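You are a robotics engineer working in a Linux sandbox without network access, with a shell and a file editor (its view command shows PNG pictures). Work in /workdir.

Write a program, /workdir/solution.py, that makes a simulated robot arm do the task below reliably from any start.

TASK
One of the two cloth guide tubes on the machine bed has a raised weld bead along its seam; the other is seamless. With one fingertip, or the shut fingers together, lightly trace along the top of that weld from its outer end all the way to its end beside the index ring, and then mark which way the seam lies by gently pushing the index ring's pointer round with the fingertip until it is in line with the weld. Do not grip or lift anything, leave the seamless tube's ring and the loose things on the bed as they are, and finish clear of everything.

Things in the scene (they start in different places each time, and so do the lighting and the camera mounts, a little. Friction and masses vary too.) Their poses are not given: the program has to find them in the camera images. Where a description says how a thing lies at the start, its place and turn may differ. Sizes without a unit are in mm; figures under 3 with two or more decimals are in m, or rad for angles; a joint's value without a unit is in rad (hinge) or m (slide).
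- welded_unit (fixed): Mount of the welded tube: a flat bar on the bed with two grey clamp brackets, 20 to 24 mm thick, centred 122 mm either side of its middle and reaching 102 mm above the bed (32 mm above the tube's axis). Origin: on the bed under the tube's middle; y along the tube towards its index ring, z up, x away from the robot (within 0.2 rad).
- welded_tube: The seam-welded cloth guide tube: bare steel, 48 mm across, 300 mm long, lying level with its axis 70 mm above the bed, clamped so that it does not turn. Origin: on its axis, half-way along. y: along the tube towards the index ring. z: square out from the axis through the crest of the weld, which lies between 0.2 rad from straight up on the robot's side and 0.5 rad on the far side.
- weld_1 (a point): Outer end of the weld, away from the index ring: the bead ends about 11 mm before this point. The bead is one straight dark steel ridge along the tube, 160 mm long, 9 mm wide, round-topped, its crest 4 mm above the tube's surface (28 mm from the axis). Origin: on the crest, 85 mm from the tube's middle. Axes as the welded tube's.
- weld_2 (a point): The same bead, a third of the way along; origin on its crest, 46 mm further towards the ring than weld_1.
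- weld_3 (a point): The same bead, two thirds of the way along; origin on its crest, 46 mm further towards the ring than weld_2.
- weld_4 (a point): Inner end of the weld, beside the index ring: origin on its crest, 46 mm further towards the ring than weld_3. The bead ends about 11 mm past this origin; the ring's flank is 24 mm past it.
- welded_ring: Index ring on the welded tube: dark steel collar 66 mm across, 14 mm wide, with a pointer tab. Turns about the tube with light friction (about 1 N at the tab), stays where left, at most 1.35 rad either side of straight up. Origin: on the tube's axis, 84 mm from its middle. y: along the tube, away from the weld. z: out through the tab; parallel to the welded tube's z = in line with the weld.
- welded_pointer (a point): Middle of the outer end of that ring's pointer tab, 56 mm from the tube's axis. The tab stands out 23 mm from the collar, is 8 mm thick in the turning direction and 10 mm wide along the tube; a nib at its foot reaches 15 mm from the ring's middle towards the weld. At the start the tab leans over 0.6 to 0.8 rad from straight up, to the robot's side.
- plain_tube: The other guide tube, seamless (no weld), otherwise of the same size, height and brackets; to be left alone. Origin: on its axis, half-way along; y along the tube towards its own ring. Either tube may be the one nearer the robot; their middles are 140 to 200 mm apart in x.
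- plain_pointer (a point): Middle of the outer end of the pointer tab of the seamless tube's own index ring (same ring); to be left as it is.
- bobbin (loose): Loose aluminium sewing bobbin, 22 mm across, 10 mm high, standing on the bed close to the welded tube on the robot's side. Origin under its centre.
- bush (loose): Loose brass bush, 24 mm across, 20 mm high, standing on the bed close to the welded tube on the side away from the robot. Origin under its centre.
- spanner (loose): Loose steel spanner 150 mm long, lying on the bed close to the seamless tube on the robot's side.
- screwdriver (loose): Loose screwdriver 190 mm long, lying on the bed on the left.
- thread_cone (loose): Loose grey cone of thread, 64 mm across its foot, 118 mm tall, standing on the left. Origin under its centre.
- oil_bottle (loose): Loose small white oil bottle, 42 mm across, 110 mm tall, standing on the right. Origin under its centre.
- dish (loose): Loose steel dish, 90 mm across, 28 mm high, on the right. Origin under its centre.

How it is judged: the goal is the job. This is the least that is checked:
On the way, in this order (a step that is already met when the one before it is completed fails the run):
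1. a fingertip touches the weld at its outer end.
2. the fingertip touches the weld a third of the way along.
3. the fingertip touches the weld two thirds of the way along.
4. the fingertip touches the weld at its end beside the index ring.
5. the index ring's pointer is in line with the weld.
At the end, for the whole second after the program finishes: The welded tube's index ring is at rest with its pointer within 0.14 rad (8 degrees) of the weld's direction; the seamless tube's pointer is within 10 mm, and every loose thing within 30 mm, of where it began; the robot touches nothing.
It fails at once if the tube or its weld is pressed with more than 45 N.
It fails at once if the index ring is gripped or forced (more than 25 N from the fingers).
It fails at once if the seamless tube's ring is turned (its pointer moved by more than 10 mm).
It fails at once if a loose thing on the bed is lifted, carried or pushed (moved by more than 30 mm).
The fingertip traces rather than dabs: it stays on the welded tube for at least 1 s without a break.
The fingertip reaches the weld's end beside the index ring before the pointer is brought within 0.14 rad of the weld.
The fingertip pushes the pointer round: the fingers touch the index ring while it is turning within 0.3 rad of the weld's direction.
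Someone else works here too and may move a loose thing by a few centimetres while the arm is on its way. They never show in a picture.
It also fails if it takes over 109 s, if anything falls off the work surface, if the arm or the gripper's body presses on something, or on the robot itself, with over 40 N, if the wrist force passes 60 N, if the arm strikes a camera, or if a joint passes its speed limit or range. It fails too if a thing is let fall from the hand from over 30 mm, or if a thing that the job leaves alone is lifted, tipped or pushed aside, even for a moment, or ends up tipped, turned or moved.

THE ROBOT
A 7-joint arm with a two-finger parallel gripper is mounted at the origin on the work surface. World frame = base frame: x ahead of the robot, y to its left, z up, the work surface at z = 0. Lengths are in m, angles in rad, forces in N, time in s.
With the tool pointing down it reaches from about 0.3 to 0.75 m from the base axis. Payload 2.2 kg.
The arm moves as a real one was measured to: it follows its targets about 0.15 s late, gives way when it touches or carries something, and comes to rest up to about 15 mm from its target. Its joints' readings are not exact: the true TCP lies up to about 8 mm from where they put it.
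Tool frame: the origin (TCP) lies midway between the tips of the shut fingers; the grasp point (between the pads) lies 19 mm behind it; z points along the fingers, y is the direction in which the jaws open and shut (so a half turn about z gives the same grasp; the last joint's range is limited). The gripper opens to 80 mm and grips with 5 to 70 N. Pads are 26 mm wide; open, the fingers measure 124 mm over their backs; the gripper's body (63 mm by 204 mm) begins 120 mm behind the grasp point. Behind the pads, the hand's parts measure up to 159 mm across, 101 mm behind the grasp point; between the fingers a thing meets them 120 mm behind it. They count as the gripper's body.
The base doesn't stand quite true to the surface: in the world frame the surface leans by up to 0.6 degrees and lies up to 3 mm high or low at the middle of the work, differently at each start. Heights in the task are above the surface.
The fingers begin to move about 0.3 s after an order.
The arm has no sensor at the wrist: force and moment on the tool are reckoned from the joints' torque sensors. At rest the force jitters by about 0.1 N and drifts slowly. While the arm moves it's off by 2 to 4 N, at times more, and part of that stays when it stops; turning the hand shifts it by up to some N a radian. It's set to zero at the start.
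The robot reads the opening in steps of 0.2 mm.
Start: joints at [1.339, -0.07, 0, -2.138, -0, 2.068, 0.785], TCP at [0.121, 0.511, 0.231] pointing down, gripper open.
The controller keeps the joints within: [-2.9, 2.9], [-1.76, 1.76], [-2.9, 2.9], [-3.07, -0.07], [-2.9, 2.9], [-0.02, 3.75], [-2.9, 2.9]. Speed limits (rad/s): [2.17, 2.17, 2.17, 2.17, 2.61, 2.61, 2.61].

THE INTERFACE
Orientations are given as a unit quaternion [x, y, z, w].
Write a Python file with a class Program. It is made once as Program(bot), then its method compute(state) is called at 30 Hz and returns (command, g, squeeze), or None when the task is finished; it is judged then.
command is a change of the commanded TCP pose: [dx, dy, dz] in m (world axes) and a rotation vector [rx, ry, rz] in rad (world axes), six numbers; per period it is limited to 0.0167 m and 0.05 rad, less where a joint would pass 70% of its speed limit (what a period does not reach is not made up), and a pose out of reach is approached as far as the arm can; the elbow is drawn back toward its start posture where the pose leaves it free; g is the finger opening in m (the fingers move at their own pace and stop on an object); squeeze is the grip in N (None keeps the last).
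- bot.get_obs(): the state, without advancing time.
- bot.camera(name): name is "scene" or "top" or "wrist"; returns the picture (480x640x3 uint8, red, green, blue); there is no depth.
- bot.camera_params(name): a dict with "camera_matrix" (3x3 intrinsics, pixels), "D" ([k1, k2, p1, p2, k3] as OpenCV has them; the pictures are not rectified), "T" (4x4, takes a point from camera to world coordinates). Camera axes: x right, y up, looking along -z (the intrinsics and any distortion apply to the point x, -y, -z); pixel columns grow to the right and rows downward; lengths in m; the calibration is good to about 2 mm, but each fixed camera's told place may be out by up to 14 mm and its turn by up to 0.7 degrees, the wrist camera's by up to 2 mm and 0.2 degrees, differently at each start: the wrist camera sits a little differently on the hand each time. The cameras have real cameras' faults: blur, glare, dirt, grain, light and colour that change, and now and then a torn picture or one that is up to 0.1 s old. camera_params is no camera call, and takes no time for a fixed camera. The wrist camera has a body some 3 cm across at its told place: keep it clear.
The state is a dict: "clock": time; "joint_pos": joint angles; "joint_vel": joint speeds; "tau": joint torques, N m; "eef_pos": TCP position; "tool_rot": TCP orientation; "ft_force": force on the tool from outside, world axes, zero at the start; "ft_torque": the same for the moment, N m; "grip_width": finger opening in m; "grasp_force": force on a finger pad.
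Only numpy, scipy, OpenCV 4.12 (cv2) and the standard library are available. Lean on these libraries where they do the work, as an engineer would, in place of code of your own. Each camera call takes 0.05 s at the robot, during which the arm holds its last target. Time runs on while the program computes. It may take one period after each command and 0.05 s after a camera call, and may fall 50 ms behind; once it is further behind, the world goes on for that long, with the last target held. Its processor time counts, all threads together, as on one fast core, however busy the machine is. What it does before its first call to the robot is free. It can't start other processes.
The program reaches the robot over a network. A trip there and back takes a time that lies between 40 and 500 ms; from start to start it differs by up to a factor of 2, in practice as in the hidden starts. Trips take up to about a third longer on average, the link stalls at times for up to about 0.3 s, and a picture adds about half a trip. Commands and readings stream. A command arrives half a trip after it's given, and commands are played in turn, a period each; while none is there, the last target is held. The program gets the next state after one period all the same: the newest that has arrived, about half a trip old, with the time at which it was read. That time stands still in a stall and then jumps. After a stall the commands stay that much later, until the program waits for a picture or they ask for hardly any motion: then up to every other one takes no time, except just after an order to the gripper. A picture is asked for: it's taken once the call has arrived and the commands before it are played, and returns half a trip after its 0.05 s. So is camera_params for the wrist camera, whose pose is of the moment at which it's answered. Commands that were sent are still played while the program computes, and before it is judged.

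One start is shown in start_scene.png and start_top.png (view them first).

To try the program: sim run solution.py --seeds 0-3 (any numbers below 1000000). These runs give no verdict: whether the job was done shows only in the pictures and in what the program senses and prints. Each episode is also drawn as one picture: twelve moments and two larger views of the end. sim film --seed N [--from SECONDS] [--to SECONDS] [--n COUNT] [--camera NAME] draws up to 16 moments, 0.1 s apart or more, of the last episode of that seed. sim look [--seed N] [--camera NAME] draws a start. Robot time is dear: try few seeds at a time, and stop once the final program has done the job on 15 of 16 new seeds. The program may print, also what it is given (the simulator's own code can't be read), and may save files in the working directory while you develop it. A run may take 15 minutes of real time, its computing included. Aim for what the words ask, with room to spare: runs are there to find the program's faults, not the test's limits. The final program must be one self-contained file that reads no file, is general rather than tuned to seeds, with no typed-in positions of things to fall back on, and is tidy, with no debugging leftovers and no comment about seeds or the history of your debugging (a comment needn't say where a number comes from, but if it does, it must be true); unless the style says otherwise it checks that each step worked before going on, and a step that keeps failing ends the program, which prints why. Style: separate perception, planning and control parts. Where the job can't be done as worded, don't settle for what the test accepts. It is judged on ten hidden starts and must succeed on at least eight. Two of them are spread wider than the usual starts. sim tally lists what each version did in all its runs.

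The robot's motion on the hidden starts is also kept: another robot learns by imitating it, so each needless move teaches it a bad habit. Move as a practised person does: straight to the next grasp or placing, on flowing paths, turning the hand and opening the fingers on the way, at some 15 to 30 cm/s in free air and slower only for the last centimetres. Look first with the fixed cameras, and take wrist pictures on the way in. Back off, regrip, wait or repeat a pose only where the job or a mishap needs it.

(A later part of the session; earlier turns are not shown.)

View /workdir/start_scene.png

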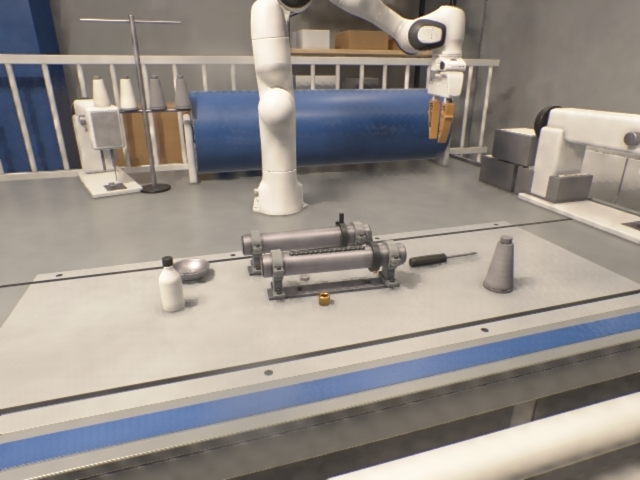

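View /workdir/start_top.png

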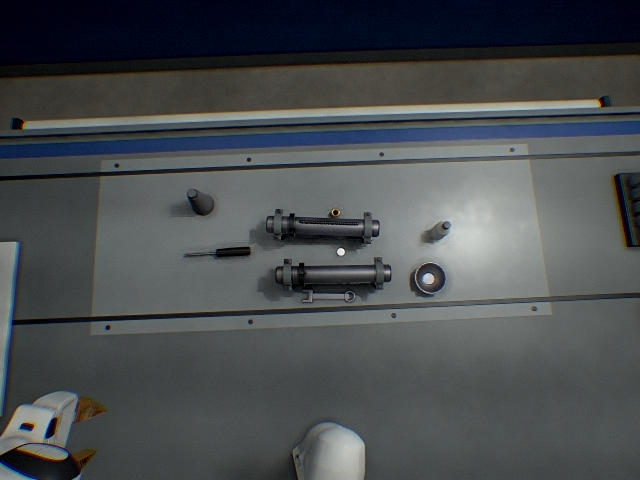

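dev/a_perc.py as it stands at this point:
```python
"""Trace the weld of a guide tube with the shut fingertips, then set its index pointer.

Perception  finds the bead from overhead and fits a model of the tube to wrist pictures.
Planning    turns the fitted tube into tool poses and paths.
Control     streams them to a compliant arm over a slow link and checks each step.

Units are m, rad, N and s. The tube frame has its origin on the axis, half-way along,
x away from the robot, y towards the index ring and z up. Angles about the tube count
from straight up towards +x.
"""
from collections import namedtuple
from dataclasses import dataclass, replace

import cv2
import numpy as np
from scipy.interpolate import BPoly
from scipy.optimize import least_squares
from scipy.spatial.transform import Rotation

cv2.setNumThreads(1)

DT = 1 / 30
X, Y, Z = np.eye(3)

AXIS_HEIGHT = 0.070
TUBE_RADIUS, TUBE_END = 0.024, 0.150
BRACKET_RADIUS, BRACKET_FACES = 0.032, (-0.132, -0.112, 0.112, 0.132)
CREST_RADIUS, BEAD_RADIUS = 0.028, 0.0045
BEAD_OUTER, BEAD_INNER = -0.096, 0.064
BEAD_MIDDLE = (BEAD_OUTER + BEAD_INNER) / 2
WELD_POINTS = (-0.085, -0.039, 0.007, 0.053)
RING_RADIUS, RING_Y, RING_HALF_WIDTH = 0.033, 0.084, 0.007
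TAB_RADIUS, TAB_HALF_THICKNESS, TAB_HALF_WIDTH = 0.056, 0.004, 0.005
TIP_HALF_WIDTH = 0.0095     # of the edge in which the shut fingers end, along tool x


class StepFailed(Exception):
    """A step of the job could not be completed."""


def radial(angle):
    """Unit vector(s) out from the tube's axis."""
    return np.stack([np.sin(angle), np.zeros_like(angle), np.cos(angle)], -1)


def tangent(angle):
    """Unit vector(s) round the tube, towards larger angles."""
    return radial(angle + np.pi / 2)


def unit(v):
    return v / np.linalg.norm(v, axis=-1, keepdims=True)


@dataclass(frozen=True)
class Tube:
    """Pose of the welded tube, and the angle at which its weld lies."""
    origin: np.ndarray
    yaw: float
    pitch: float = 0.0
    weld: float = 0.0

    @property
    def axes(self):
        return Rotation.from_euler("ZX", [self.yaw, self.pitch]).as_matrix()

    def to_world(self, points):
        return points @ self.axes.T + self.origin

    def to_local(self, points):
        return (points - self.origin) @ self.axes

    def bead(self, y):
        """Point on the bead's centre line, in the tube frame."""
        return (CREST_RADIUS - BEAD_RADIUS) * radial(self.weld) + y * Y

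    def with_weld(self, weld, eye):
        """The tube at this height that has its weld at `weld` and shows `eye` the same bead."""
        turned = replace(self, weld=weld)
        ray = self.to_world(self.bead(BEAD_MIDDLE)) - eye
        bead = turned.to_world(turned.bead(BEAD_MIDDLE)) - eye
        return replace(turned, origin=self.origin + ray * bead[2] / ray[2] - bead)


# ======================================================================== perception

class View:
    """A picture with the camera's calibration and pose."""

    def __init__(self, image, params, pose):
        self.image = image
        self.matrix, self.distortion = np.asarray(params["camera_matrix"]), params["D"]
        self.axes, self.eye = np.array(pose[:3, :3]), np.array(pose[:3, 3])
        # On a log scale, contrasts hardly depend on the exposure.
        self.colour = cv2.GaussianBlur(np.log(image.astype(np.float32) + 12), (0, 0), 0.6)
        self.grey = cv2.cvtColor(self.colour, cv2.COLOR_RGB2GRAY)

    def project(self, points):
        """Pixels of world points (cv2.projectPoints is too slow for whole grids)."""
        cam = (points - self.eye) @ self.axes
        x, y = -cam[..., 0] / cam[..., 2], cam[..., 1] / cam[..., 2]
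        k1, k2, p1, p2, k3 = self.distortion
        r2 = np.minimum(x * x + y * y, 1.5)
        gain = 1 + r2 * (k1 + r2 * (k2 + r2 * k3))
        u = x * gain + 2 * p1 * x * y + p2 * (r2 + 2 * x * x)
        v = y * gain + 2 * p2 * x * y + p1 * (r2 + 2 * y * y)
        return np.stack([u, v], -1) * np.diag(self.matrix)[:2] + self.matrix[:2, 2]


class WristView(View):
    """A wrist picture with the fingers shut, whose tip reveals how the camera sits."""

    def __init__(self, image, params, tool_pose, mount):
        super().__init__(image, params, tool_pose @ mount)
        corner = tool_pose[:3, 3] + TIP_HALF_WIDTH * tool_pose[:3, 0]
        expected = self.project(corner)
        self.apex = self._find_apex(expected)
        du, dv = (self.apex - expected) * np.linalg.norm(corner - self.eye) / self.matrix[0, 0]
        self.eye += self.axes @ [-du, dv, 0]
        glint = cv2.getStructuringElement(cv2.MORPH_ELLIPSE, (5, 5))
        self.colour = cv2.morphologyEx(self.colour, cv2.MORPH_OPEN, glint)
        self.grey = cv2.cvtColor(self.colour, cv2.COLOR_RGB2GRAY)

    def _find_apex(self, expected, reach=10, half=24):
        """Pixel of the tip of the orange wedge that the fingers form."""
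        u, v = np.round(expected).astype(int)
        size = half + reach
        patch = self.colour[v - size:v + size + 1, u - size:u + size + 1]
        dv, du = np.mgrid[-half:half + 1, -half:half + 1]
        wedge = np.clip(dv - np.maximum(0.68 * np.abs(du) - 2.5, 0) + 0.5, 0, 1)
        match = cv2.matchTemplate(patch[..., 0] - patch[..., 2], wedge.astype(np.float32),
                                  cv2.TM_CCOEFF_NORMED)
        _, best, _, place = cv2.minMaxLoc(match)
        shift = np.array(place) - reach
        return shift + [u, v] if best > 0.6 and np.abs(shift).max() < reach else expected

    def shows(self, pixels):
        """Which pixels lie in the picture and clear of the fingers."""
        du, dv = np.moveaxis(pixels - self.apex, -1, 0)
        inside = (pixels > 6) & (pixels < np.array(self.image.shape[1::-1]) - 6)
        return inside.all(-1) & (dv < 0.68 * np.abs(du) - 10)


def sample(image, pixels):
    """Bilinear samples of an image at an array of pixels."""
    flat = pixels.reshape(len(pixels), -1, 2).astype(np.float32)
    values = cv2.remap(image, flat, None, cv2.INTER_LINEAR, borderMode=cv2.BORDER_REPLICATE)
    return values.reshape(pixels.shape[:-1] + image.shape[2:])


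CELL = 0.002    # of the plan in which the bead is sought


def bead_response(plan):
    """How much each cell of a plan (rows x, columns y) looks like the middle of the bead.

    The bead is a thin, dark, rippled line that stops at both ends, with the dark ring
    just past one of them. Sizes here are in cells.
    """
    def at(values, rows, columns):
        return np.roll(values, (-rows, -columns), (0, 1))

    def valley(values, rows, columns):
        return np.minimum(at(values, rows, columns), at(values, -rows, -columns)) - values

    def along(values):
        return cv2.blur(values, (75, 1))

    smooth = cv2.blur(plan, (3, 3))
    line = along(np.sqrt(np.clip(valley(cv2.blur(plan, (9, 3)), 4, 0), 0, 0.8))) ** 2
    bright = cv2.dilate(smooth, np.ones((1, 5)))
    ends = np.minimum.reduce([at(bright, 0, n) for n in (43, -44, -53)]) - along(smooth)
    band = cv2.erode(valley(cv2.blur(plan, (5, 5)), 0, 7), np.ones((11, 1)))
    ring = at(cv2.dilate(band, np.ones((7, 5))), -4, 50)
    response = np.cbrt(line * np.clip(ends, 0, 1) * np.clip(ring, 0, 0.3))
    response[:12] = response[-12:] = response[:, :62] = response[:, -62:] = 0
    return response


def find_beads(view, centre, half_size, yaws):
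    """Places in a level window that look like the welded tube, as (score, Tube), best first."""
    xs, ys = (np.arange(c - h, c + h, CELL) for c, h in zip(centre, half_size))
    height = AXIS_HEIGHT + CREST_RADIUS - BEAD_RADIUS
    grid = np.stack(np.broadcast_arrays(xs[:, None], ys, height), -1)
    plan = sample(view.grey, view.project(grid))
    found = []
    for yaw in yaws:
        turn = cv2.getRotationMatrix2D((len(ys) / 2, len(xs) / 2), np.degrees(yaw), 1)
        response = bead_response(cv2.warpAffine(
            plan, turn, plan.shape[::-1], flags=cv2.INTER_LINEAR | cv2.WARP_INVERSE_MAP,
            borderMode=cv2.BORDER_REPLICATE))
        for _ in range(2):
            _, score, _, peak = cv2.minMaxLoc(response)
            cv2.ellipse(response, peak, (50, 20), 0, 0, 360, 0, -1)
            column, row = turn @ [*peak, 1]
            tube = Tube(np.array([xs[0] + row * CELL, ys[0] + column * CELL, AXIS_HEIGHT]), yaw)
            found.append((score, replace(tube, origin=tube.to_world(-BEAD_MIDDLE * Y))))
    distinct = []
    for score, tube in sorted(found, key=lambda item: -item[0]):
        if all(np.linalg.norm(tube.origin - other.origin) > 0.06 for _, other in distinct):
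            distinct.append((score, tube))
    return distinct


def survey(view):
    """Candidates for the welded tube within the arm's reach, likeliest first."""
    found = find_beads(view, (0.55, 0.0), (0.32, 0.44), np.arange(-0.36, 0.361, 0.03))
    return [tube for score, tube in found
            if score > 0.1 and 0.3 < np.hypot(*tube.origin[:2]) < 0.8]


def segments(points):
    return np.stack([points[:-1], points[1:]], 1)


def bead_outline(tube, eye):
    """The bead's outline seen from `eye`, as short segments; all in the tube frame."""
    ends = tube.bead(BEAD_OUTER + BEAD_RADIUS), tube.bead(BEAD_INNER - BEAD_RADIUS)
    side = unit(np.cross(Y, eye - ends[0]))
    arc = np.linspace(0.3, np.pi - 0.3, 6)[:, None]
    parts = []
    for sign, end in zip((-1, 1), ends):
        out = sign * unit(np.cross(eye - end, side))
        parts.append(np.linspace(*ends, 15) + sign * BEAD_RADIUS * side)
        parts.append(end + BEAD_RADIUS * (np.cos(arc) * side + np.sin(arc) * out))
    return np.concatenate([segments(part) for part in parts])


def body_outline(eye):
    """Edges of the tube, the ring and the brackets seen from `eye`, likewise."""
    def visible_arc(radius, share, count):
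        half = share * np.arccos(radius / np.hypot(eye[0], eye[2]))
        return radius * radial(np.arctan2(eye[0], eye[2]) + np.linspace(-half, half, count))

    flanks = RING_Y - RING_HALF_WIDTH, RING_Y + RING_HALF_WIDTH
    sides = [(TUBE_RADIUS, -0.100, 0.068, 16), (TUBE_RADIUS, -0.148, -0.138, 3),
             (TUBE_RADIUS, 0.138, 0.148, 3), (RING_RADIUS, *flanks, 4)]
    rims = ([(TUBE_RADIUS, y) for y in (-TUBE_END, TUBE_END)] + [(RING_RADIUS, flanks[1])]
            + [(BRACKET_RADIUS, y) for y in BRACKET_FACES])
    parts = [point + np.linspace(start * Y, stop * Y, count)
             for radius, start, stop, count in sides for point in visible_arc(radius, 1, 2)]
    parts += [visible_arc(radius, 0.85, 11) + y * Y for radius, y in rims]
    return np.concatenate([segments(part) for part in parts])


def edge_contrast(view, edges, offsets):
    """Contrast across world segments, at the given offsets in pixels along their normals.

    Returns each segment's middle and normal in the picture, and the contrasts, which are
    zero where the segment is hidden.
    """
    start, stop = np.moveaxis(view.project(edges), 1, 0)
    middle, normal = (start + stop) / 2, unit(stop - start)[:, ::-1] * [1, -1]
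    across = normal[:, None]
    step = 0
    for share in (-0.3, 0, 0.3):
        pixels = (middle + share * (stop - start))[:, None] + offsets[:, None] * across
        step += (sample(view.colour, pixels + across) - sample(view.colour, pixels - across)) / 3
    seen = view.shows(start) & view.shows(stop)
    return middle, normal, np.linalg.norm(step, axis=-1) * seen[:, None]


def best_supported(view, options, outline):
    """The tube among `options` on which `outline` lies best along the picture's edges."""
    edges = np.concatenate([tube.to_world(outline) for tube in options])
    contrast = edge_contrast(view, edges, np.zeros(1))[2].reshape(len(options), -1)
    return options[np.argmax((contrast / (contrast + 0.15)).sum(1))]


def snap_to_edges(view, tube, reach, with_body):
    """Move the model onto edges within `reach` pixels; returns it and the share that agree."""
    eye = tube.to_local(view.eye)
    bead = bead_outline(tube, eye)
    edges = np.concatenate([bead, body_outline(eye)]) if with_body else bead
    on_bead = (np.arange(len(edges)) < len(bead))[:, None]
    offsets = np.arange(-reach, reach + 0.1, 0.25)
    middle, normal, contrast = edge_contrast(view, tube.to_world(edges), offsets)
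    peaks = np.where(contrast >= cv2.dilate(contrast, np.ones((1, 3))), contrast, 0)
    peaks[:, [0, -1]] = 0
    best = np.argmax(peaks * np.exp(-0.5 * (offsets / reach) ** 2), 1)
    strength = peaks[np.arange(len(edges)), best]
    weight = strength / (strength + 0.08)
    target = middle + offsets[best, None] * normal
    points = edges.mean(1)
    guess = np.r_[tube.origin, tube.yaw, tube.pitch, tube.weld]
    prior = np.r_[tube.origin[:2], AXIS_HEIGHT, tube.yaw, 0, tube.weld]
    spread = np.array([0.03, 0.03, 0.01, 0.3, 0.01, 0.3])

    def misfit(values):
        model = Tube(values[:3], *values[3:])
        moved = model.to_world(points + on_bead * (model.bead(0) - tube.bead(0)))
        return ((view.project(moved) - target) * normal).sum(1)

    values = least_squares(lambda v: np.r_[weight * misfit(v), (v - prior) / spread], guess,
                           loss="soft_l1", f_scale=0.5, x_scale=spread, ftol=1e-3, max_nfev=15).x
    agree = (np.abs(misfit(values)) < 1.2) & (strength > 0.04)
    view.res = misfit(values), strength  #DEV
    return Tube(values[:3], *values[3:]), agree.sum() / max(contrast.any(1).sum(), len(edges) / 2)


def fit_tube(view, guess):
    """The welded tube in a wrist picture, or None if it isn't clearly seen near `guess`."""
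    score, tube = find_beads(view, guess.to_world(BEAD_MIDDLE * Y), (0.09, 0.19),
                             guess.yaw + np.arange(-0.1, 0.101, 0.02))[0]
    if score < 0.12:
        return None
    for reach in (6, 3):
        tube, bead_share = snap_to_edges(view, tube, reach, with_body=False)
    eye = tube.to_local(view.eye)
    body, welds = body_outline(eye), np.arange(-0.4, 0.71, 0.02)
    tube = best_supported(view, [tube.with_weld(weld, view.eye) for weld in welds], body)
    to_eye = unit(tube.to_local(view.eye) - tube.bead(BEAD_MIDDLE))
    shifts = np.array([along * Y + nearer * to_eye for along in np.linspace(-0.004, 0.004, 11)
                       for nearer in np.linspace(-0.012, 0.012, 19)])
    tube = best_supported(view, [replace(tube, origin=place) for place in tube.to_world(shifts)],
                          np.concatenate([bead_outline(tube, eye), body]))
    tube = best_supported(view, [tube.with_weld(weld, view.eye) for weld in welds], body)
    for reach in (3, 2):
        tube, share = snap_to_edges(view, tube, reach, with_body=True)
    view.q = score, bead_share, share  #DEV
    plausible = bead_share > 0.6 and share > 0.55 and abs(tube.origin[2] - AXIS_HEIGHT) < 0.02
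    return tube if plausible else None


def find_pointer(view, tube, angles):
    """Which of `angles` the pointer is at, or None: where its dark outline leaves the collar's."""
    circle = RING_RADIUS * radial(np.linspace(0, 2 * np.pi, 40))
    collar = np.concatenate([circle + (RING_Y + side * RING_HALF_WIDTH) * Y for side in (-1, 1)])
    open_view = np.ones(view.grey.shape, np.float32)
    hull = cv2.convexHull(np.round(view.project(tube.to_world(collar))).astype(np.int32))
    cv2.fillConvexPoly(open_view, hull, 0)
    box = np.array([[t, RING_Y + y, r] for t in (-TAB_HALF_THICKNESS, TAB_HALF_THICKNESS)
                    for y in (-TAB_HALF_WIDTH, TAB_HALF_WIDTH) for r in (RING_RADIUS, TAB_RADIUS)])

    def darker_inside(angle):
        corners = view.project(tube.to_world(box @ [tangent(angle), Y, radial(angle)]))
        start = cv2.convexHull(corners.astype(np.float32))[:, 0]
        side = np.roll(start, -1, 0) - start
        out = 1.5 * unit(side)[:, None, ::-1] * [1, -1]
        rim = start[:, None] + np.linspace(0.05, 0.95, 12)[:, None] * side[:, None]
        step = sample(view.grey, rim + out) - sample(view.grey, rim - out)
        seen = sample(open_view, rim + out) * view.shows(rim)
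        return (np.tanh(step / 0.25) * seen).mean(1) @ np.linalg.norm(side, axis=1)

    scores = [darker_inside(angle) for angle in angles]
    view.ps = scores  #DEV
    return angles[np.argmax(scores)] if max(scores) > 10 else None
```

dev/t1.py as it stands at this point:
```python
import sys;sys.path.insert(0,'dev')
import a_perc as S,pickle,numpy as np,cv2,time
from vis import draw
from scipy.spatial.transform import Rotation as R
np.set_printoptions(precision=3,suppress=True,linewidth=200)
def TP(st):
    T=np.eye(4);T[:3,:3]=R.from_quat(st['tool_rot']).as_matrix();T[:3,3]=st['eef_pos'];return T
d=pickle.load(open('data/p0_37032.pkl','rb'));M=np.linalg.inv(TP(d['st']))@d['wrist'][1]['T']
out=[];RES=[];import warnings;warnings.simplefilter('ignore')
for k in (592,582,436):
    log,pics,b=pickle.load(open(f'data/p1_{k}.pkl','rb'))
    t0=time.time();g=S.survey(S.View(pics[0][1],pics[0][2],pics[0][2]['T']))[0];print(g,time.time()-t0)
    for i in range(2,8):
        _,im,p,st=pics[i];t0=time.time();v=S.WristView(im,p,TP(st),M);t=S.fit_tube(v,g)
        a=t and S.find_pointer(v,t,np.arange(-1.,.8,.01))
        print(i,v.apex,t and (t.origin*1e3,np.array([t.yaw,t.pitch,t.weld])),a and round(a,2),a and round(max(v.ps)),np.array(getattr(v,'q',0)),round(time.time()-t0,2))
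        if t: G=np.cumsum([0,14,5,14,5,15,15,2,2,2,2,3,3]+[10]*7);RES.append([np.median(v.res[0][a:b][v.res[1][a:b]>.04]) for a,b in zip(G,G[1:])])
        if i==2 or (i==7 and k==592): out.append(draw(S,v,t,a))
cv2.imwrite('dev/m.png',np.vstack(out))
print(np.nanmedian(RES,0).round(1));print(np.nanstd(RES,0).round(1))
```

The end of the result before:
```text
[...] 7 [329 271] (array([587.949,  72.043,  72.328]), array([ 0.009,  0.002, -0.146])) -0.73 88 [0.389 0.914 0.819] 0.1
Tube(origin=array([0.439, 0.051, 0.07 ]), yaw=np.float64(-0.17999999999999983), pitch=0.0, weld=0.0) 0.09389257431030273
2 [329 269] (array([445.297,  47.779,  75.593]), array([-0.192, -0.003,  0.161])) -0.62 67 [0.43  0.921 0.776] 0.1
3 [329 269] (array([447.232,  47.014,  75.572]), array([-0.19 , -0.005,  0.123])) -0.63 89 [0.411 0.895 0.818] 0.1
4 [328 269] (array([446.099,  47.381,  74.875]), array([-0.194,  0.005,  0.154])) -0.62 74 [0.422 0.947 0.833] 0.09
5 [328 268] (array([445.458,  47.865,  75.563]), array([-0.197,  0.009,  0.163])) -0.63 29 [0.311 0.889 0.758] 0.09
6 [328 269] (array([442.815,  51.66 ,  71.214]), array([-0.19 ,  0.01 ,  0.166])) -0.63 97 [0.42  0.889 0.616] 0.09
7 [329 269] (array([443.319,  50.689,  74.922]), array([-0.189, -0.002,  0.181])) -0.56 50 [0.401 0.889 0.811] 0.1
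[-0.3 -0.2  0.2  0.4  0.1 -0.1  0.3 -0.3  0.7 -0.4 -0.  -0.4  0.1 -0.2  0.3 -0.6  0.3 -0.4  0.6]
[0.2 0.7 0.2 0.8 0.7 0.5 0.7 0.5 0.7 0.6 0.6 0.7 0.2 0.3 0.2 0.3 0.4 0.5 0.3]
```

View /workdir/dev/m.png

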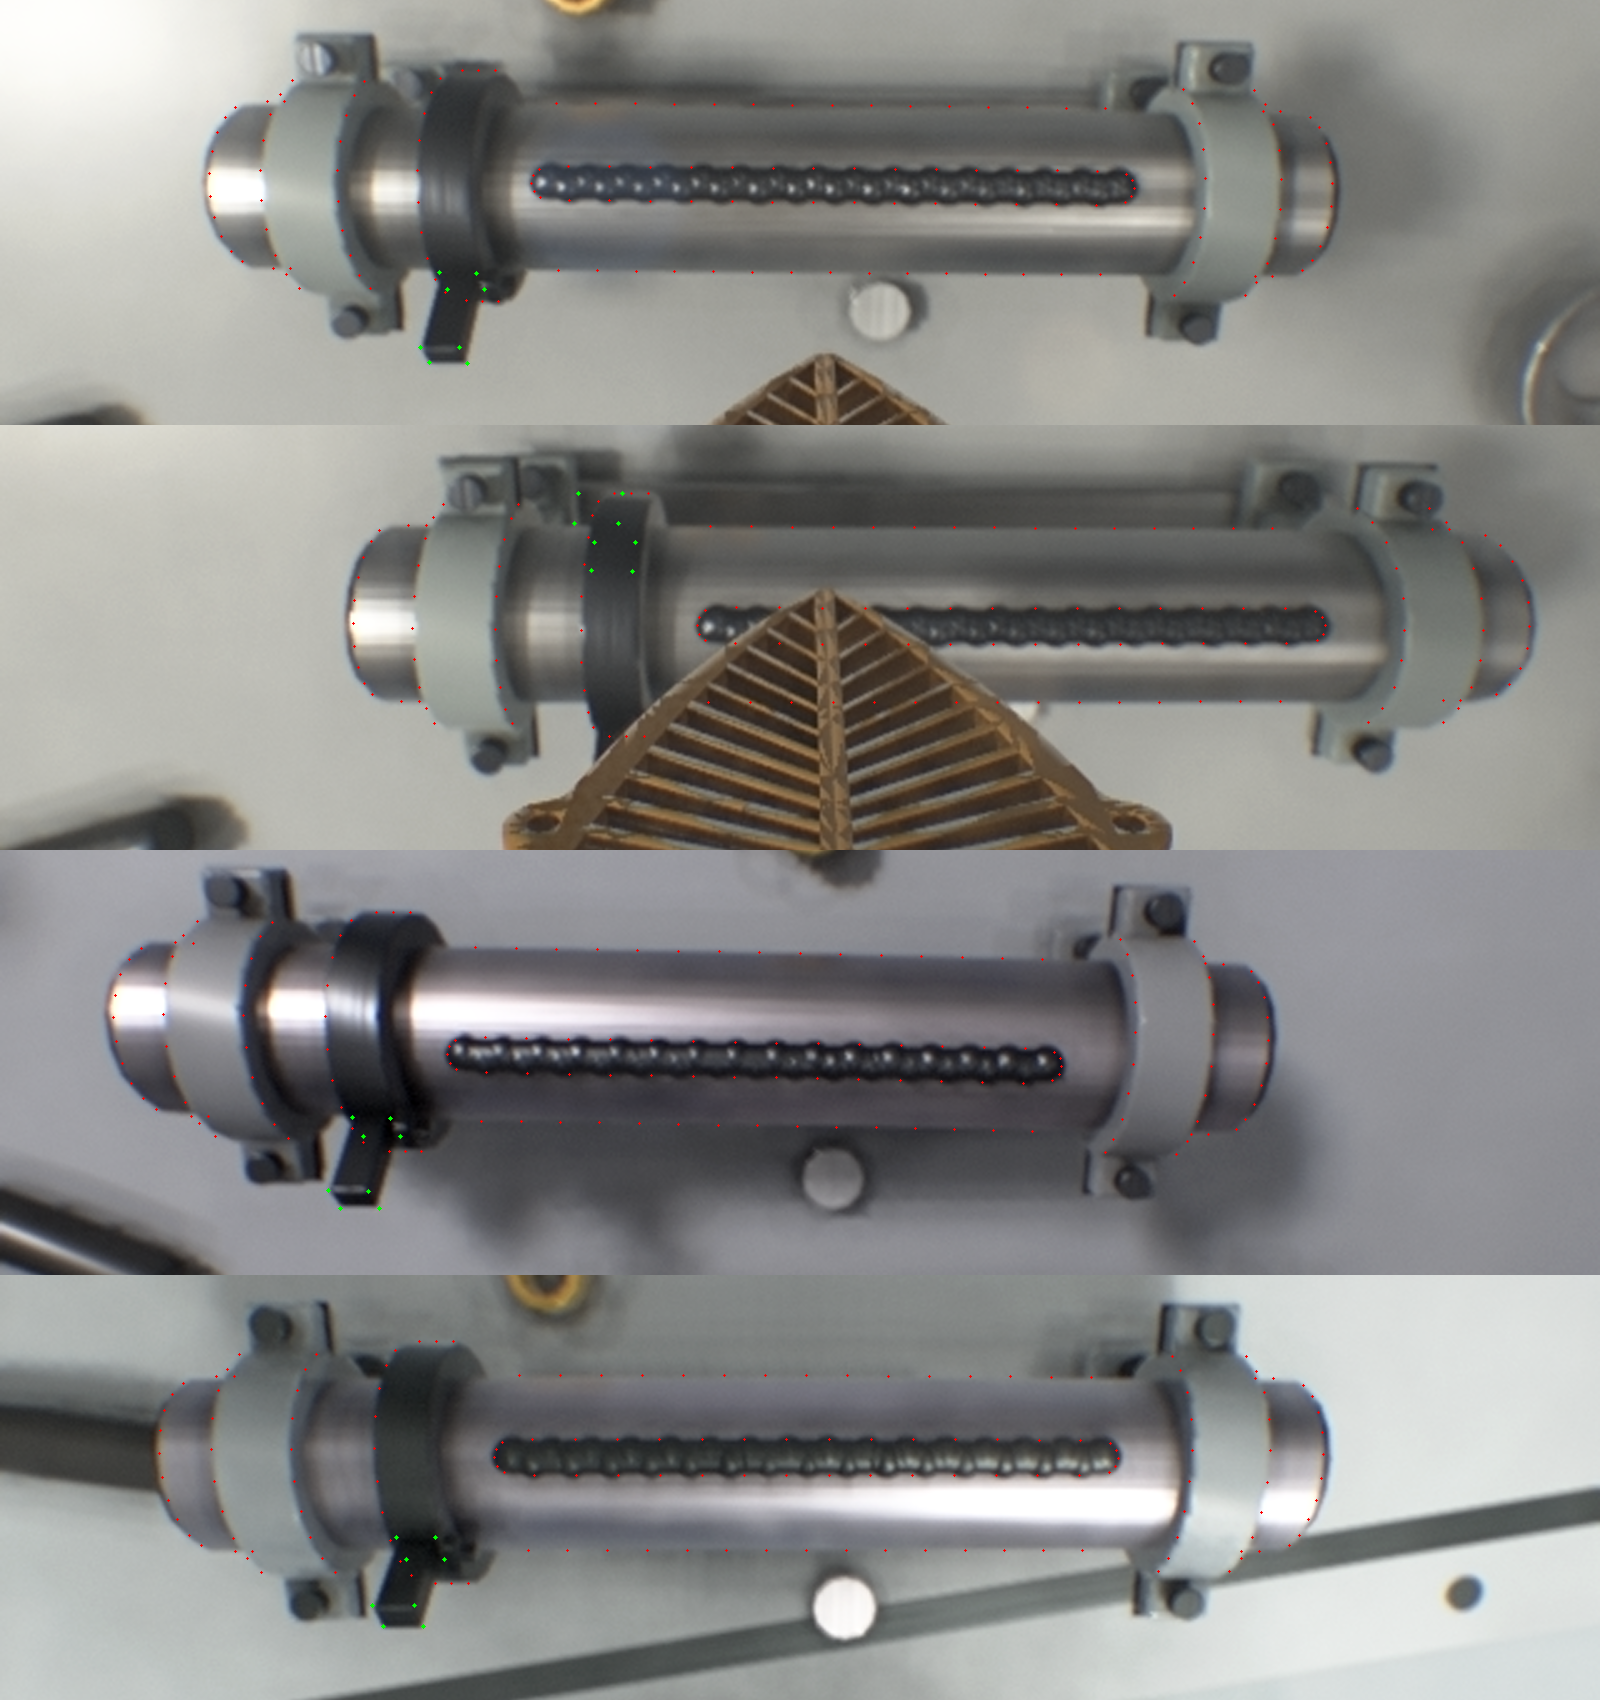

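```bash
cd /workdir; python3 - <<'E'
s=open('dev/a_perc.py').read()
s=s.replace("np.linspace(-0.004, 0.004, 11)","np.linspace(-0.009, 0.009, 21)").replace("np.linspace(-0.012, 0.012, 19)","np.linspace(-0.016, 0.016, 23)")
s=s.replace('''    values = least_squares(lambda v: np.r_[weight * misfit(v), (v - prior) / spread], guess,
                           loss="soft_l1", f_scale=0.5, x_scale=spread, ftol=1e-3, max_nfev=15).x
''','''    def residuals(values):
        return np.r_[weight * np.arctan(misfit(values)), (values - prior) / spread]

    values = least_squares(residuals, guess, x_scale=spread, ftol=1e-3, max_nfev=15).x
''').replace("0.3, 0.01, 0.3])","0.3, 0.007, 0.3])")
s=s.replace("    @property\n    def axes","    @cached_property\n    def axes").replace("dataclass, replace\n","dataclass, replace\nfrom functools import cached_property\n")
open('dev/a_perc.py','w').write(s)
E
python3 dev/t1.py
cat > dev/b_ctrl.py <<'E'


# ========================================================================== planning
#
# The fingertips' edge is held across the tube, so it can't slip off the round bead and
# the wrist camera looks past it. A Path is a dense list of TCP points and rotations.

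Path = namedtuple("Path", "points rotations")

TRACE_START, TRACE_END = -0.088, 0.058
HOVER = 0.008               # above the bead, from where the fingertip feels its way down
PUSH_DEPTH = 0.010          # by which the fingertip overlaps the pointer tab
PUSH_RUN_UP = 0.20          # angle behind the pointer at which a push begins
LOOK_IN = np.array([-0.030, -0.030, 0.090])
LOOK_BACK = np.array([-0.035, -0.010, 0.095])


def tool_rotation(tube, lean):
    """Fingers pointing at the tube's axis from the angle `lean`, jaws along the tube."""
    return Rotation.from_matrix(tube.axes @ np.c_[tangent(lean), -Y, -radial(lean)])


def reachable_lean(tube, lean):
    """`lean`, cut back where leaning away from the base would stretch the arm straight."""
    return min(lean, max((0.76 - np.hypot(*tube.origin[:2])) / 0.33, 0.0))


def trace_lean(tube):
    """Far enough round for the fingertips to clear the tube beside the bead."""
    return reachable_lean(tube, 0.65 * tube.weld)


def bead_top(tube, y, lift=0.0):
    """Where the TCP is when it rests on the bead at `y`, or is `lift` above it."""
    return tube.bead(y) + (BEAD_RADIUS + lift) * radial(trace_lean(tube))


def curve(start, tube, controls, lean):
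    """Bezier path from the pose `start`, with its other control points in the tube frame."""
    position, rotation = start
    controls = np.vstack([position, tube.to_world(np.array(controls))])
    points = BPoly(controls[:, None], [0, 1])(np.linspace(0, 1, 80))
    run = arc_lengths(points)
    turn = (tool_rotation(tube, lean) * rotation.inv()).as_rotvec()
    return Path(points, Rotation.from_rotvec(np.outer(run / run[-1], turn)) * rotation)


def arc_lengths(points):
    return np.r_[0, np.cumsum(np.linalg.norm(np.diff(points, axis=0), axis=1) + 1e-9)]


def path_to_look(start, tube, place=LOOK_IN):
    """To a viewpoint beside the weld, staying high for most of the way."""
    here = tube.to_local(start[0])
    via = np.r_[(0.2 * here + 0.8 * place)[:2], max(here[2], place[2])]
    return curve(start, tube, [via, place], 0.0)


def path_to_weld(start, tube):
    controls = [bead_top(tube, TRACE_START, lift) for lift in (0.045, 0.025, HOVER)]
    return curve(start, tube, controls, trace_lean(tube))


class Push:
    """Geometry of pushing the pointer with the fingers' side; `sense` +1 is away from the robot."""

    def __init__(self, tube, sense):
        self.tube, self.sense = tube, sense

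    def lean(self, angle):
        return reachable_lean(self.tube, 0.2 * angle)

    def place(self, angle):
        """TCP in the tube frame with the fingers against a pointer at `angle`."""
        lean = self.lean(angle)
        tab_corner = TAB_RADIUS * radial(angle) - self.sense * TAB_HALF_THICKNESS * tangent(angle)
        face = angle if self.sense * (angle - lean) > 0 else lean
        return (tab_corner - PUSH_DEPTH * radial(face)
                - self.sense * TIP_HALF_WIDTH * tangent(lean))

    def pose(self, angle):
        return self.tube.to_world(self.place(angle)), tool_rotation(self.tube, self.lean(angle))

    def reached(self, position, rotation):
        """The angle up to which fingers in this pose have pushed the pointer."""
        ahead = self.sense * rotation.apply(X)
        x, _, z = self.tube.to_local(position + TIP_HALF_WIDTH * ahead) * [self.sense, 1, 1]
        nx, _, nz = ahead @ self.tube.axes * [self.sense, 1, 1]
        lean = np.arctan2(-nz, nx)
        by_tip = np.arctan2(x, z) + TAB_HALF_THICKNESS / np.hypot(x, z)
        by_side = (lean + np.arcsin(np.clip((x * nx + z * nz) / TAB_RADIUS, -1, 1))
                   + TAB_HALF_THICKNESS / TAB_RADIUS)
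        return self.sense * (by_tip if by_tip > lean else by_side)

    def path_in(self, start, angle):
        """Round the weld's side of the pointer to just behind it."""
        here, goal = self.tube.to_local(start[0]), self.place(angle)
        behind = goal - 0.005 * self.sense * X
        controls = [np.r_[here[0], min(here[1], 0.052), 0.060],
                    np.r_[behind[0], 0.040, 0.050], np.r_[behind[0], 0.062, goal[2]], goal]
        return curve(start, self.tube, controls, self.lean(angle))

    def path_out(self, start):
        """Back off the pointer, then up to where the camera sees it from the side."""
        clear = self.tube.to_local(start[0]) - 0.035 * self.sense * X
        return curve(start, self.tube, [clear + 0.008 * Z, clear + 0.035 * Z, LOOK_BACK], 0.0)


# =========================================================================== control

FREE_SPEED, NEAR_SPEED, TRACE_SPEED = 0.28, 0.15, 0.04
ACCELERATION = 0.45
TURN_RATE = 0.8
SQUEEZE = 20.0
FORCE_LIMIT = 22.0          # at the wrist: beyond this the fingers have met an obstacle
TOUCH_FORCE, TRACE_FORCE = 0.15, 1.2    # on each finger pad
PAD_STIFFNESS = 450.0       # pad force per metre by which the target lies inside the bead
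ALIGNED = 0.07
ATTEMPTS = 3


class Obstructed(StepFailed):
    """The fingers met more force than the job calls for."""


class Arm:
    """Streams poses to the robot and trims away its friction-bound position error.

    Readings come late, so each is compared with the command that it is the answer to.
    Methods that take time are generators which yield one command a period.
    """

    def __init__(self, state):
        self.now = state["clock"]
        self.sense(state)
        self.goal = self.position, self.rotation
        self.command = self.position
        self.trim = np.zeros(3)
        self.delay = 0.4
        self.times, self.commands = [self.now], [self.command]

    def sense(self, state):
        self.state, self.clock = state, state["clock"]
        self.now = max(self.now, self.clock)
        self.position = np.array(state["eef_pos"])
        self.rotation = Rotation.from_quat(state["tool_rot"])
        self.pad_force = state["grasp_force"]

    @property
    def matrix(self):
        return np.block([[self.rotation.as_matrix(), self.position[:, None]], [np.zeros(3), 1]])

    def shortfall(self):
        """How far the TCP is from the command that it should have followed by now."""
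        times, commands = self.times[-60:], np.transpose(self.commands[-60:])
        return [np.interp(self.clock - self.delay, times, c) for c in commands] - self.position

    def adapt(self, directions, time_constant=0.3):
        """Update the trim along the given orthonormal directions."""
        basis = np.array(directions)
        change = basis.T @ basis @ (self.shortfall() - self.trim) * DT / time_constant
        self.trim = np.clip(self.trim + change, -0.025, 0.025)

    def step(self, position, rotation, guarded=True):
        """The command that makes this pose the goal."""
        if guarded and np.linalg.norm(self.state["ft_force"]) > FORCE_LIMIT:
            raise Obstructed("the fingers met an obstacle")
        command = position + self.trim
        change = np.r_[command - self.command, (rotation * self.goal[1].inv()).as_rotvec()]
        self.goal, self.command = (position, rotation), command
        self.times.append(self.now)
        self.commands.append(command)
        self.now += DT
        return change

    def hold(self, seconds):
        for _ in range(round(seconds / DT)):
            yield self.step(*self.goal, guarded=False)

    def follow(self, path, top_speed, end_speed=0.0, guarded=True):
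        """Move along a path with limited acceleration, timing the delay on long ones."""
        run = arc_lengths(path.points)
        turn = Slerp(run, path.rotations)
        angle = (path.rotations[-1] * path.rotations[0].inv()).magnitude()
        top_speed = min(top_speed, TURN_RATE * run[-1] / max(angle, 1e-6))
        done, speed, delays = 0.0, 0.0, []
        while done < run[-1]:
            braking = np.sqrt(end_speed ** 2 + ACCELERATION * (run[-1] - done))
            speed = min(top_speed, speed + ACCELERATION * DT, braking)
            done = min(done + speed * DT, run[-1])
            if speed == top_speed and np.linalg.norm(self.position - path.points[0]) > 0.15:
                nearest = np.linalg.norm(self.commands[-60:] - self.position, axis=1).argmin()
                delays.append(self.clock - self.times[-60:][nearest])
            point = np.array([np.interp(done, run, c) for c in path.points.T])
            yield self.step(point, turn(done), guarded)
        if len(delays) > 10:
            self.delay = np.percentile(delays, 25)

    def rise(self, height=0.06):
        """Unload the fingers and lift them straight up."""
        start, rotation = self.goal
        points = np.array([start, self.position + 0.005 * Z, self.position + height * Z])
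        yield from self.follow(Path(points, Rotation.concatenate([rotation] * 3)), NEAR_SPEED,
                               guarded=False)
        yield from self.hold(self.delay)


class Program:
    """The job, step by step."""

    def __init__(self, bot):
        self.bot = bot
        self.lens = bot.camera_params("wrist")
        self.arm = Arm(bot.get_obs())
        self.mount = np.linalg.inv(self.arm.matrix) @ self.lens["T"]
        self.commands = self.run()

    def compute(self, state):
        self.arm.sense(state)
        command = next(self.commands, None)
        return None if command is None else (command, 0.0, SQUEEZE)

    def run(self):
        try:
            tube, pointer = yield from self.locate()
            tube = yield from self.trace_weld(tube)
            error = yield from self.set_pointer(tube, pointer)
            print(f"Weld traced; the pointer is {error:+.3f} rad from its line.")
        except StepFailed as reason:
            print(f"Stopped: {reason}.")
            if self.arm.goal[0][2] < AXIS_HEIGHT + TAB_RADIUS + 0.02:
                yield from self.arm.rise()

    def look(self):
        """A wrist picture, taken once the arm is still."""
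        yield from self.arm.hold(0.3)
        for _ in range(ATTEMPTS):
            image = self.bot.camera("wrist")
            self.arm.sense(self.bot.get_obs())
            if np.abs(self.arm.state["joint_vel"]).max() < 0.04:
                break
        return WristView(image, self.lens, self.arm.matrix, self.mount)

    def measure(self, guess, angles):
        """The tube and its pointer's angle as the wrist camera sees them, or None."""
        for _ in range(ATTEMPTS):
            view = yield from self.look()
            tube = fit_tube(view, guess)
            pointer = None if tube is None else find_pointer(view, tube, angles)
            if pointer is not None:
                return tube, pointer
        return None

    def locate(self):
        """Pick the welded tube from overhead, fly to it and confirm it from close by."""
        params = self.bot.camera_params("top")
        for _ in range(ATTEMPTS):
            for guess in survey(View(self.bot.camera("top"), params, params["T"]))[:2]:
                yield from self.arm.follow(path_to_look(self.arm.goal, guess), FREE_SPEED)
                seen = yield from self.measure(guess, np.arange(-1.0, -0.4, 0.01))
                if seen:
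                    return seen
        raise StepFailed("no tube with a weld and a pointer could be made out")

    def trace_weld(self, tube):
        """Trace the bead from end to end; returns the tube as corrected by touch."""
        arm = self.arm
        arm.trim = arm.command - arm.position
        arm.goal = arm.position, arm.goal[1]
        for _ in range(ATTEMPTS):
            try:
                lift = yield from self.touch_down(tube)
                return (yield from self.slide(tube, lift))
            except StepFailed as reason:
                print(f"Trace interrupted: {reason}.")
                yield from arm.rise(0.04)
        raise StepFailed("the weld could not be traced")

    def touch_down(self, tube):
        """Lower the fingertip onto the bead's outer end; returns the goal's height above it."""
        arm = self.arm
        speed = min(0.004 / arm.delay, 0.012)
        yield from arm.follow(path_to_weld(arm.goal, tube), NEAR_SPEED, speed)
        lift = HOVER
        while arm.pad_force < TOUCH_FORCE:
            if lift < -0.020:
                raise StepFailed("nothing was felt where the weld was seen")
            lift -= speed * DT
            arm.adapt(arm.goal[1].apply([X, Y]))
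            yield arm.step(tube.to_world(bead_top(tube, TRACE_START, lift)), arm.goal[1])
        return lift

    def slide(self, tube, lift):
        """Slide along the bead with a light, regulated force and check that it was felt."""
        arm = self.arm
        lean = trace_lean(tube)
        across, along, up = np.array([tangent(lean), Y, radial(lean)]) @ tube.axes.T
        y, speed, felt = TRACE_START, 0.0, []
        deadline = arm.now + 15
        while True:
            offset = arm.position - tube.to_world(bead_top(tube, 0.0))
            felt.append((offset @ along, offset @ across, offset @ up, arm.pad_force))
            if offset @ along > TRACE_END - 0.002:
                break
            if arm.now > deadline or arm.shortfall() @ along > 0.035:
                raise StepFailed("the fingertip caught on the weld")
            under_way = arm.command - arm.position - arm.shortfall()
            expected_force = arm.pad_force - PAD_STIFFNESS * under_way @ up
            lift += (expected_force - TRACE_FORCE) / PAD_STIFFNESS * DT / 0.25
            left = TRACE_END - (offset + under_way) @ along
            speed = min(TRACE_SPEED, speed + 0.1 * DT, max(left, 0.0) / 0.2)
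            y += speed * DT
            arm.adapt([across])
            yield arm.step(tube.to_world(bead_top(tube, y, lift)), arm.goal[1])
        self.felt = np.array(felt)  #DEV
        ys, sideways, heights, forces = np.transpose(felt)
        on_bead = (forces > 0.05) & (np.abs(sideways) < TIP_HALF_WIDTH - 0.002)
        stations = np.sort(np.r_[WELD_POINTS[0], ys[on_bead], WELD_POINTS[-1]])
        if np.diff(stations).max() > 0.02:
            raise StepFailed("the fingertip left the weld")
        return tube

    def set_pointer(self, tube, pointer):
        """Push the pointer into line with the weld; returns the error that the camera sees."""
        arm = self.arm
        for _ in range(ATTEMPTS):
            push = Push(tube, 1 if pointer < tube.weld else -1)
            yield from self.push_pointer(push, pointer, tube.weld)
            yield from arm.follow(push.path_out(arm.goal), NEAR_SPEED)
            seen = yield from self.measure(tube, np.arange(-1.0, 1.0, 0.01))
            if not seen:
                raise StepFailed("the pointer could not be made out after the push")
            error = seen[1] - seen[0].weld
            return error
        raise StepFailed(f"the pointer stays {error:+.2f} rad from the weld's line")

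    def push_pointer(self, push, start, goal):
        """Get behind the pointer and push it along its arc, easing into `goal`."""
        arm, sense = self.arm, push.sense
        angle = start - sense * PUSH_RUN_UP
        yield from arm.follow(push.path_in(arm.goal, angle), NEAR_SPEED)
        times, angles, rate = [arm.now], [angle], 0.0
        while True:
            reached = push.reached(arm.position, arm.rotation)
            following = arm.clock - arm.delay > times[0]
            if following and sense * (goal - reached) < 0.01:
                return
            if arm.now > times[0] + 12:
                raise StepFailed("the pointer would not turn")
            under_way = angle - np.interp(arm.clock - arm.delay - 0.05, times, angles)
            left = sense * (goal - (reached + under_way if following else angle))
            rate = min(0.6, rate + 0.8 * DT, max(left, 0.0) / 0.35)
            angle += sense * rate * DT
            times.append(arm.now)
            angles.append(angle)
            if following:
                arm.adapt(np.array([Y, radial(reached)]) @ push.tube.axes.T)
            yield arm.step(*push.pose(angle))
E
sed -i 's/import Rotation$/import Rotation, Slerp/' dev/a_perc.py
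cat > dev/c_hook.py <<'E'

import pickle,os,time
_P=Program;_fit=fit_tube;_fp=find_pointer;FITS=[]
def fit_tube(v,g):
    t=_fit(v,g);FITS.append([g,t,None]);return t
def find_pointer(v,t,a):
    r=_fp(v,t,a);FITS[-1][2]=r;return r
class _B:
    def __init__(s,b): s.b=b;s.pics=[]
    def __getattr__(s,n): return getattr(s.b,n)
    def camera(s,n):
        im=s.b.camera(n);s.pics.append((n,im,s.b.get_obs()));return im
class Program(_P):
    def __init__(s,bot):
        s.log=[];super().__init__(_B(bot))
    def compute(s,st):
        r=super().compute(st);g=s.commands;ph=[]
        while g is not None: ph.append(g.__name__);g=g.gi_yieldfrom
        a=s.arm;s.log.append((st,a.goal[0],a.goal[1].as_quat(),a.trim.copy(),'/'.join(ph[1:]),a.now))
        if r is None:
            top=s.bot.camera_params('top');k=int(abs(top['T'][0][3])*1e7)%100000;T=lambda t:t and (t.origin,t.yaw,t.pitch,t.weld)
            pickle.dump(dict(log=s.log,pics=s.bot.pics,top=top,lens=s.lens,mount=s.mount,fits=[(T(g),T(t),p) for g,t,p in FITS],delay=a.delay),open(f'data/r_{k}.pkl','wb'));print('ID',k)
        return r
E
cat > dev/go.sh <<'E'
cd /workdir
cat dev/a_perc.py dev/b_ctrl.py > dev/S.py; grep -v '#DEV' dev/S.py > solution.py; cat solution.py dev/c_hook.py > dev/logged.py
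[ -z "$1" ] && exit
sim run dev/logged.py --seeds $1 > dev/out.txt; grep -v drawn dev/out.txt
awk '/^seed [0-9]+:/{s=$2;sub(":","",s)} /ID /{system("mv data/r_"$2".pkl data/s"s".pkl")}' dev/out.txt
E
cat > dev/an.py <<'E'
import sys;sys.path.insert(0,'dev')
import S,pickle,numpy as np
from scipy.spatial.transform import Rotation as R
np.set_printoptions(precision=1,suppress=True,linewidth=200,floatmode='fixed')
d=pickle.load(open(f'data/s{sys.argv[1]}.pkl','rb'));n=int(sys.argv[2]);pat=sys.argv[3] if len(sys.argv)>3 else ''
print('delay',d['delay'],[(n_,round(st['clock'],2),np.abs(st['joint_vel']).max().round(3)) for n_,_,st in d['pics']])
for g,t,p in d['fits']: print(t and (t[0]*1e3,np.array(t[1:])*1e3),p)
t=S.Tube(*next(f[1] for f in d['fits'] if f[2] is not None));P=S.Push(t,1)
for i,(st,g,q,tr,ph,now) in enumerate(d['log']):
    if i%n==0 and not ph.startswith('locate') and pat in ph: print('%.2f'%st['clock'],ph[-18:].ljust(18),t.to_local(g)*1e3,t.to_local(st['eef_pos'])*1e3,'tr',tr@t.axes*1e3,'F',st['ft_force'],'pad %.2f'%st['grasp_force'],'a %.2f'%P.reached(st['eef_pos'],R.from_quat(st['tool_rot'])))
E
bash dev/go.sh 2-3; python3 dev/an.py 2 4
```

```text
Tube(origin=array([ 0.596, -0.043,  0.07 ]), yaw=np.float64(-0.1499999999999998), pitch=0.0, weld=0.0) 0.10686302185058594
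seed 2: stopped at 4.99 s: the program stopped with an error, or used up its computing time (4.99 s, 0.11 s of it while the program computed)
  peaks (forces smoothed over 0.04 s; joint_speed as a share of its limit): {'wrist_N': 0.93, 'joint_speed': 0.23}
  printed:
    Traceback (most recent call last):
      File "/workdir/dev/logged.py", line 721, in compute
        r=super().compute(st);g=s.commands;ph=[]
      File "/workdir/dev/logged.py", line 567, in compute
        command = next(self.commands, None)
      File "/workdir/dev/logged.py", line 572, in run
        tube, pointer = yield from self.locate()
                        ^^^^^^^^^^^^^^^^^^^^^^^^
      File "/workdir/dev/logged.py", line 607, in locate
        seen = yield from self.measure(guess, np.arange(-1.0, -0.4, 0.01))
               ^^^^^^^^^^^^^^^^^^^^^^^^^^^^^^^^^^^^^^^^^^^^^^^^^^^^^^^^^^^
      File "/workdir/dev/logged.py", line 595, in measure
        tube = fit_tube(view, guess)
      File "/workdir/dev/logged.py", line 709, in fit_tube
        t=_fit(v,g);FITS.append([g,t,None]);return t
      File "/workdir/dev/logged.py", line 317, in fit_tube
        tube = best_supported(view, [replace(tube, origin=place) for place in tube.to_world(shifts)],
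      File "/workdir/dev/logged.py", line 267, in best_supported
        contrast = edge_contrast(view, edges, np.zeros(1))[2].reshape(len(options), -1)
                   ~~~~~~~~~~~~~^^^^^^^^^^^^^^^^^^^^^^^^^^
      File "/workdir/dev/logged.py", line 259, in edge_contrast
        step += (sample(view.colour, pixels + across) - sample(view.colour, pixels - across)) / 3
                 ~~~~~~^^^^^^^^^^^^^^^^^^^^^^^^^^^^^^
      File "/workdir/dev/logged.py", line 148, in sample
        values = cv2.remap(image, flat, None, cv2.INTER_LINEAR, borderMode=cv2.BORDER_REPLICATE)
    cv2.error: OpenCV(4.12.0) /io/opencv/modules/imgproc/src/imgwarp.cpp:1713: error: (-215:Assertion failed) dst.cols < SHRT_MAX && dst.rows < SHRT_MAX && src.cols < SHRT_MAX && src.rows < SHRT_MAX in function 'remap'
seed 3: stopped at 5.21 s: the program stopped with an error, or used up its computing time (5.21 s, 0.1 s of it while the program computed)
  peaks (forces smoothed over 0.04 s; joint_speed as a share of its limit): {'wrist_N': 0.93, 'joint_speed': 0.19}
  printed:
    Traceback (most recent call last):
      File "/workdir/dev/logged.py", line 721, in compute
        r=super().compute(st);g=s.commands;ph=[]
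      File "/workdir/dev/logged.py", line 567, in compute
        command = next(self.commands, None)
      File "/workdir/dev/logged.py", line 572, in run
        tube, pointer = yield from self.locate()
                        ^^^^^^^^^^^^^^^^^^^^^^^^
      File "/workdir/dev/logged.py", line 607, in locate
        seen = yield from self.measure(guess, np.arange(-1.0, -0.4, 0.01))
               ^^^^^^^^^^^^^^^^^^^^^^^^^^^^^^^^^^^^^^^^^^^^^^^^^^^^^^^^^^^
      File "/workdir/dev/logged.py", line 595, in measure
        tube = fit_tube(view, guess)
      File "/workdir/dev/logged.py", line 709, in fit_tube
        t=_fit(v,g);FITS.append([g,t,None]);return t
      File "/workdir/dev/logged.py", line 317, in fit_tube
        tube = best_supported(view, [replace(tube, origin=place) for place in tube.to_world(shifts)],
      File "/workdir/dev/logged.py", line 267, in best_supported
        contrast = edge_contrast(view, edges, np.zeros(1))[2].reshape(len(options), -1)
                   ~~~~~~~~~~~~~^^^^^^^^^^^^^^^^^^^^^^^^^^
      File "/workdir/dev/logged.py", line 259, in edge_contrast
        step += (sample(view.colour, pixels + across) - sample(view.colour, pixels - across)) / 3
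                 ~~~~~~^^^^^^^^^^^^^^^^^^^^^^^^^^^^^^
      File "/workdir/dev/logged.py", line 148, in sample
        values = cv2.remap(image, flat, None, cv2.INTER_LINEAR, borderMode=cv2.BORDER_REPLICATE)
    cv2.error: OpenCV(4.12.0) /io/opencv/modules/imgproc/src/imgwarp.cpp:1713: error: (-215:Assertion failed) dst.cols < SHRT_MAX && dst.rows < SHRT_MAX && src.cols < SHRT_MAX && src.rows < SHRT_MAX in function 'remap'
2 run
Traceback (most recent call last):
  File "/workdir/dev/t1.py", line 14, in <module>
    _,im,p,st=pics[i];t0=time.time();v=S.WristView(im,p,TP(st),M);t=S.fit_tube(v,g)
                                                                    ~~~~~~~~~~^^^^^
  File "/workdir/dev/a_perc.py", line 318, in fit_tube
    tube = best_supported(view, [replace(tube, origin=place) for place in tube.to_world(shifts)],
  File "/workdir/dev/a_perc.py", line 267, in best_supported
    contrast = edge_contrast(view, edges, np.zeros(1))[2].reshape(len(options), -1)
               ~~~~~~~~~~~~~^^^^^^^^^^^^^^^^^^^^^^^^^^
  File "/workdir/dev/a_perc.py", line 259, in edge_contrast
    step += (sample(view.colour, pixels + across) - sample(view.colour, pixels - across)) / 3
             ~~~~~~^^^^^^^^^^^^^^^^^^^^^^^^^^^^^^
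  File "/workdir/dev/a_perc.py", line 148, in sample
    values = cv2.remap(image, flat, None, cv2.INTER_LINEAR, borderMode=cv2.BORDER_REPLICATE)
cv2.error: OpenCV(4.12.0) /io/opencv/modules/imgproc/src/imgwarp.cpp:1713: error: (-215:Assertion failed) dst.cols < SHRT_MAX && dst.rows < SHRT_MAX && src.cols < SHRT_MAX && src.rows < SHRT_MAX in function 'remap'

Traceback (most recent call last):
  File "/workdir/dev/an.py", line 5, in <module>
    d=pickle.load(open(f'data/s{sys.argv[1]}.pkl','rb'));n=int(sys.argv[2]);pat=sys.argv[3] if len(sys.argv)>3 else ''
                  ~~~~^^^^^^^^^^^^^^^^^^^^^^^^^^^^^^^^^
FileNotFoundError: [Errno 2] No such file or directory: 'data/s2.pkl'
```

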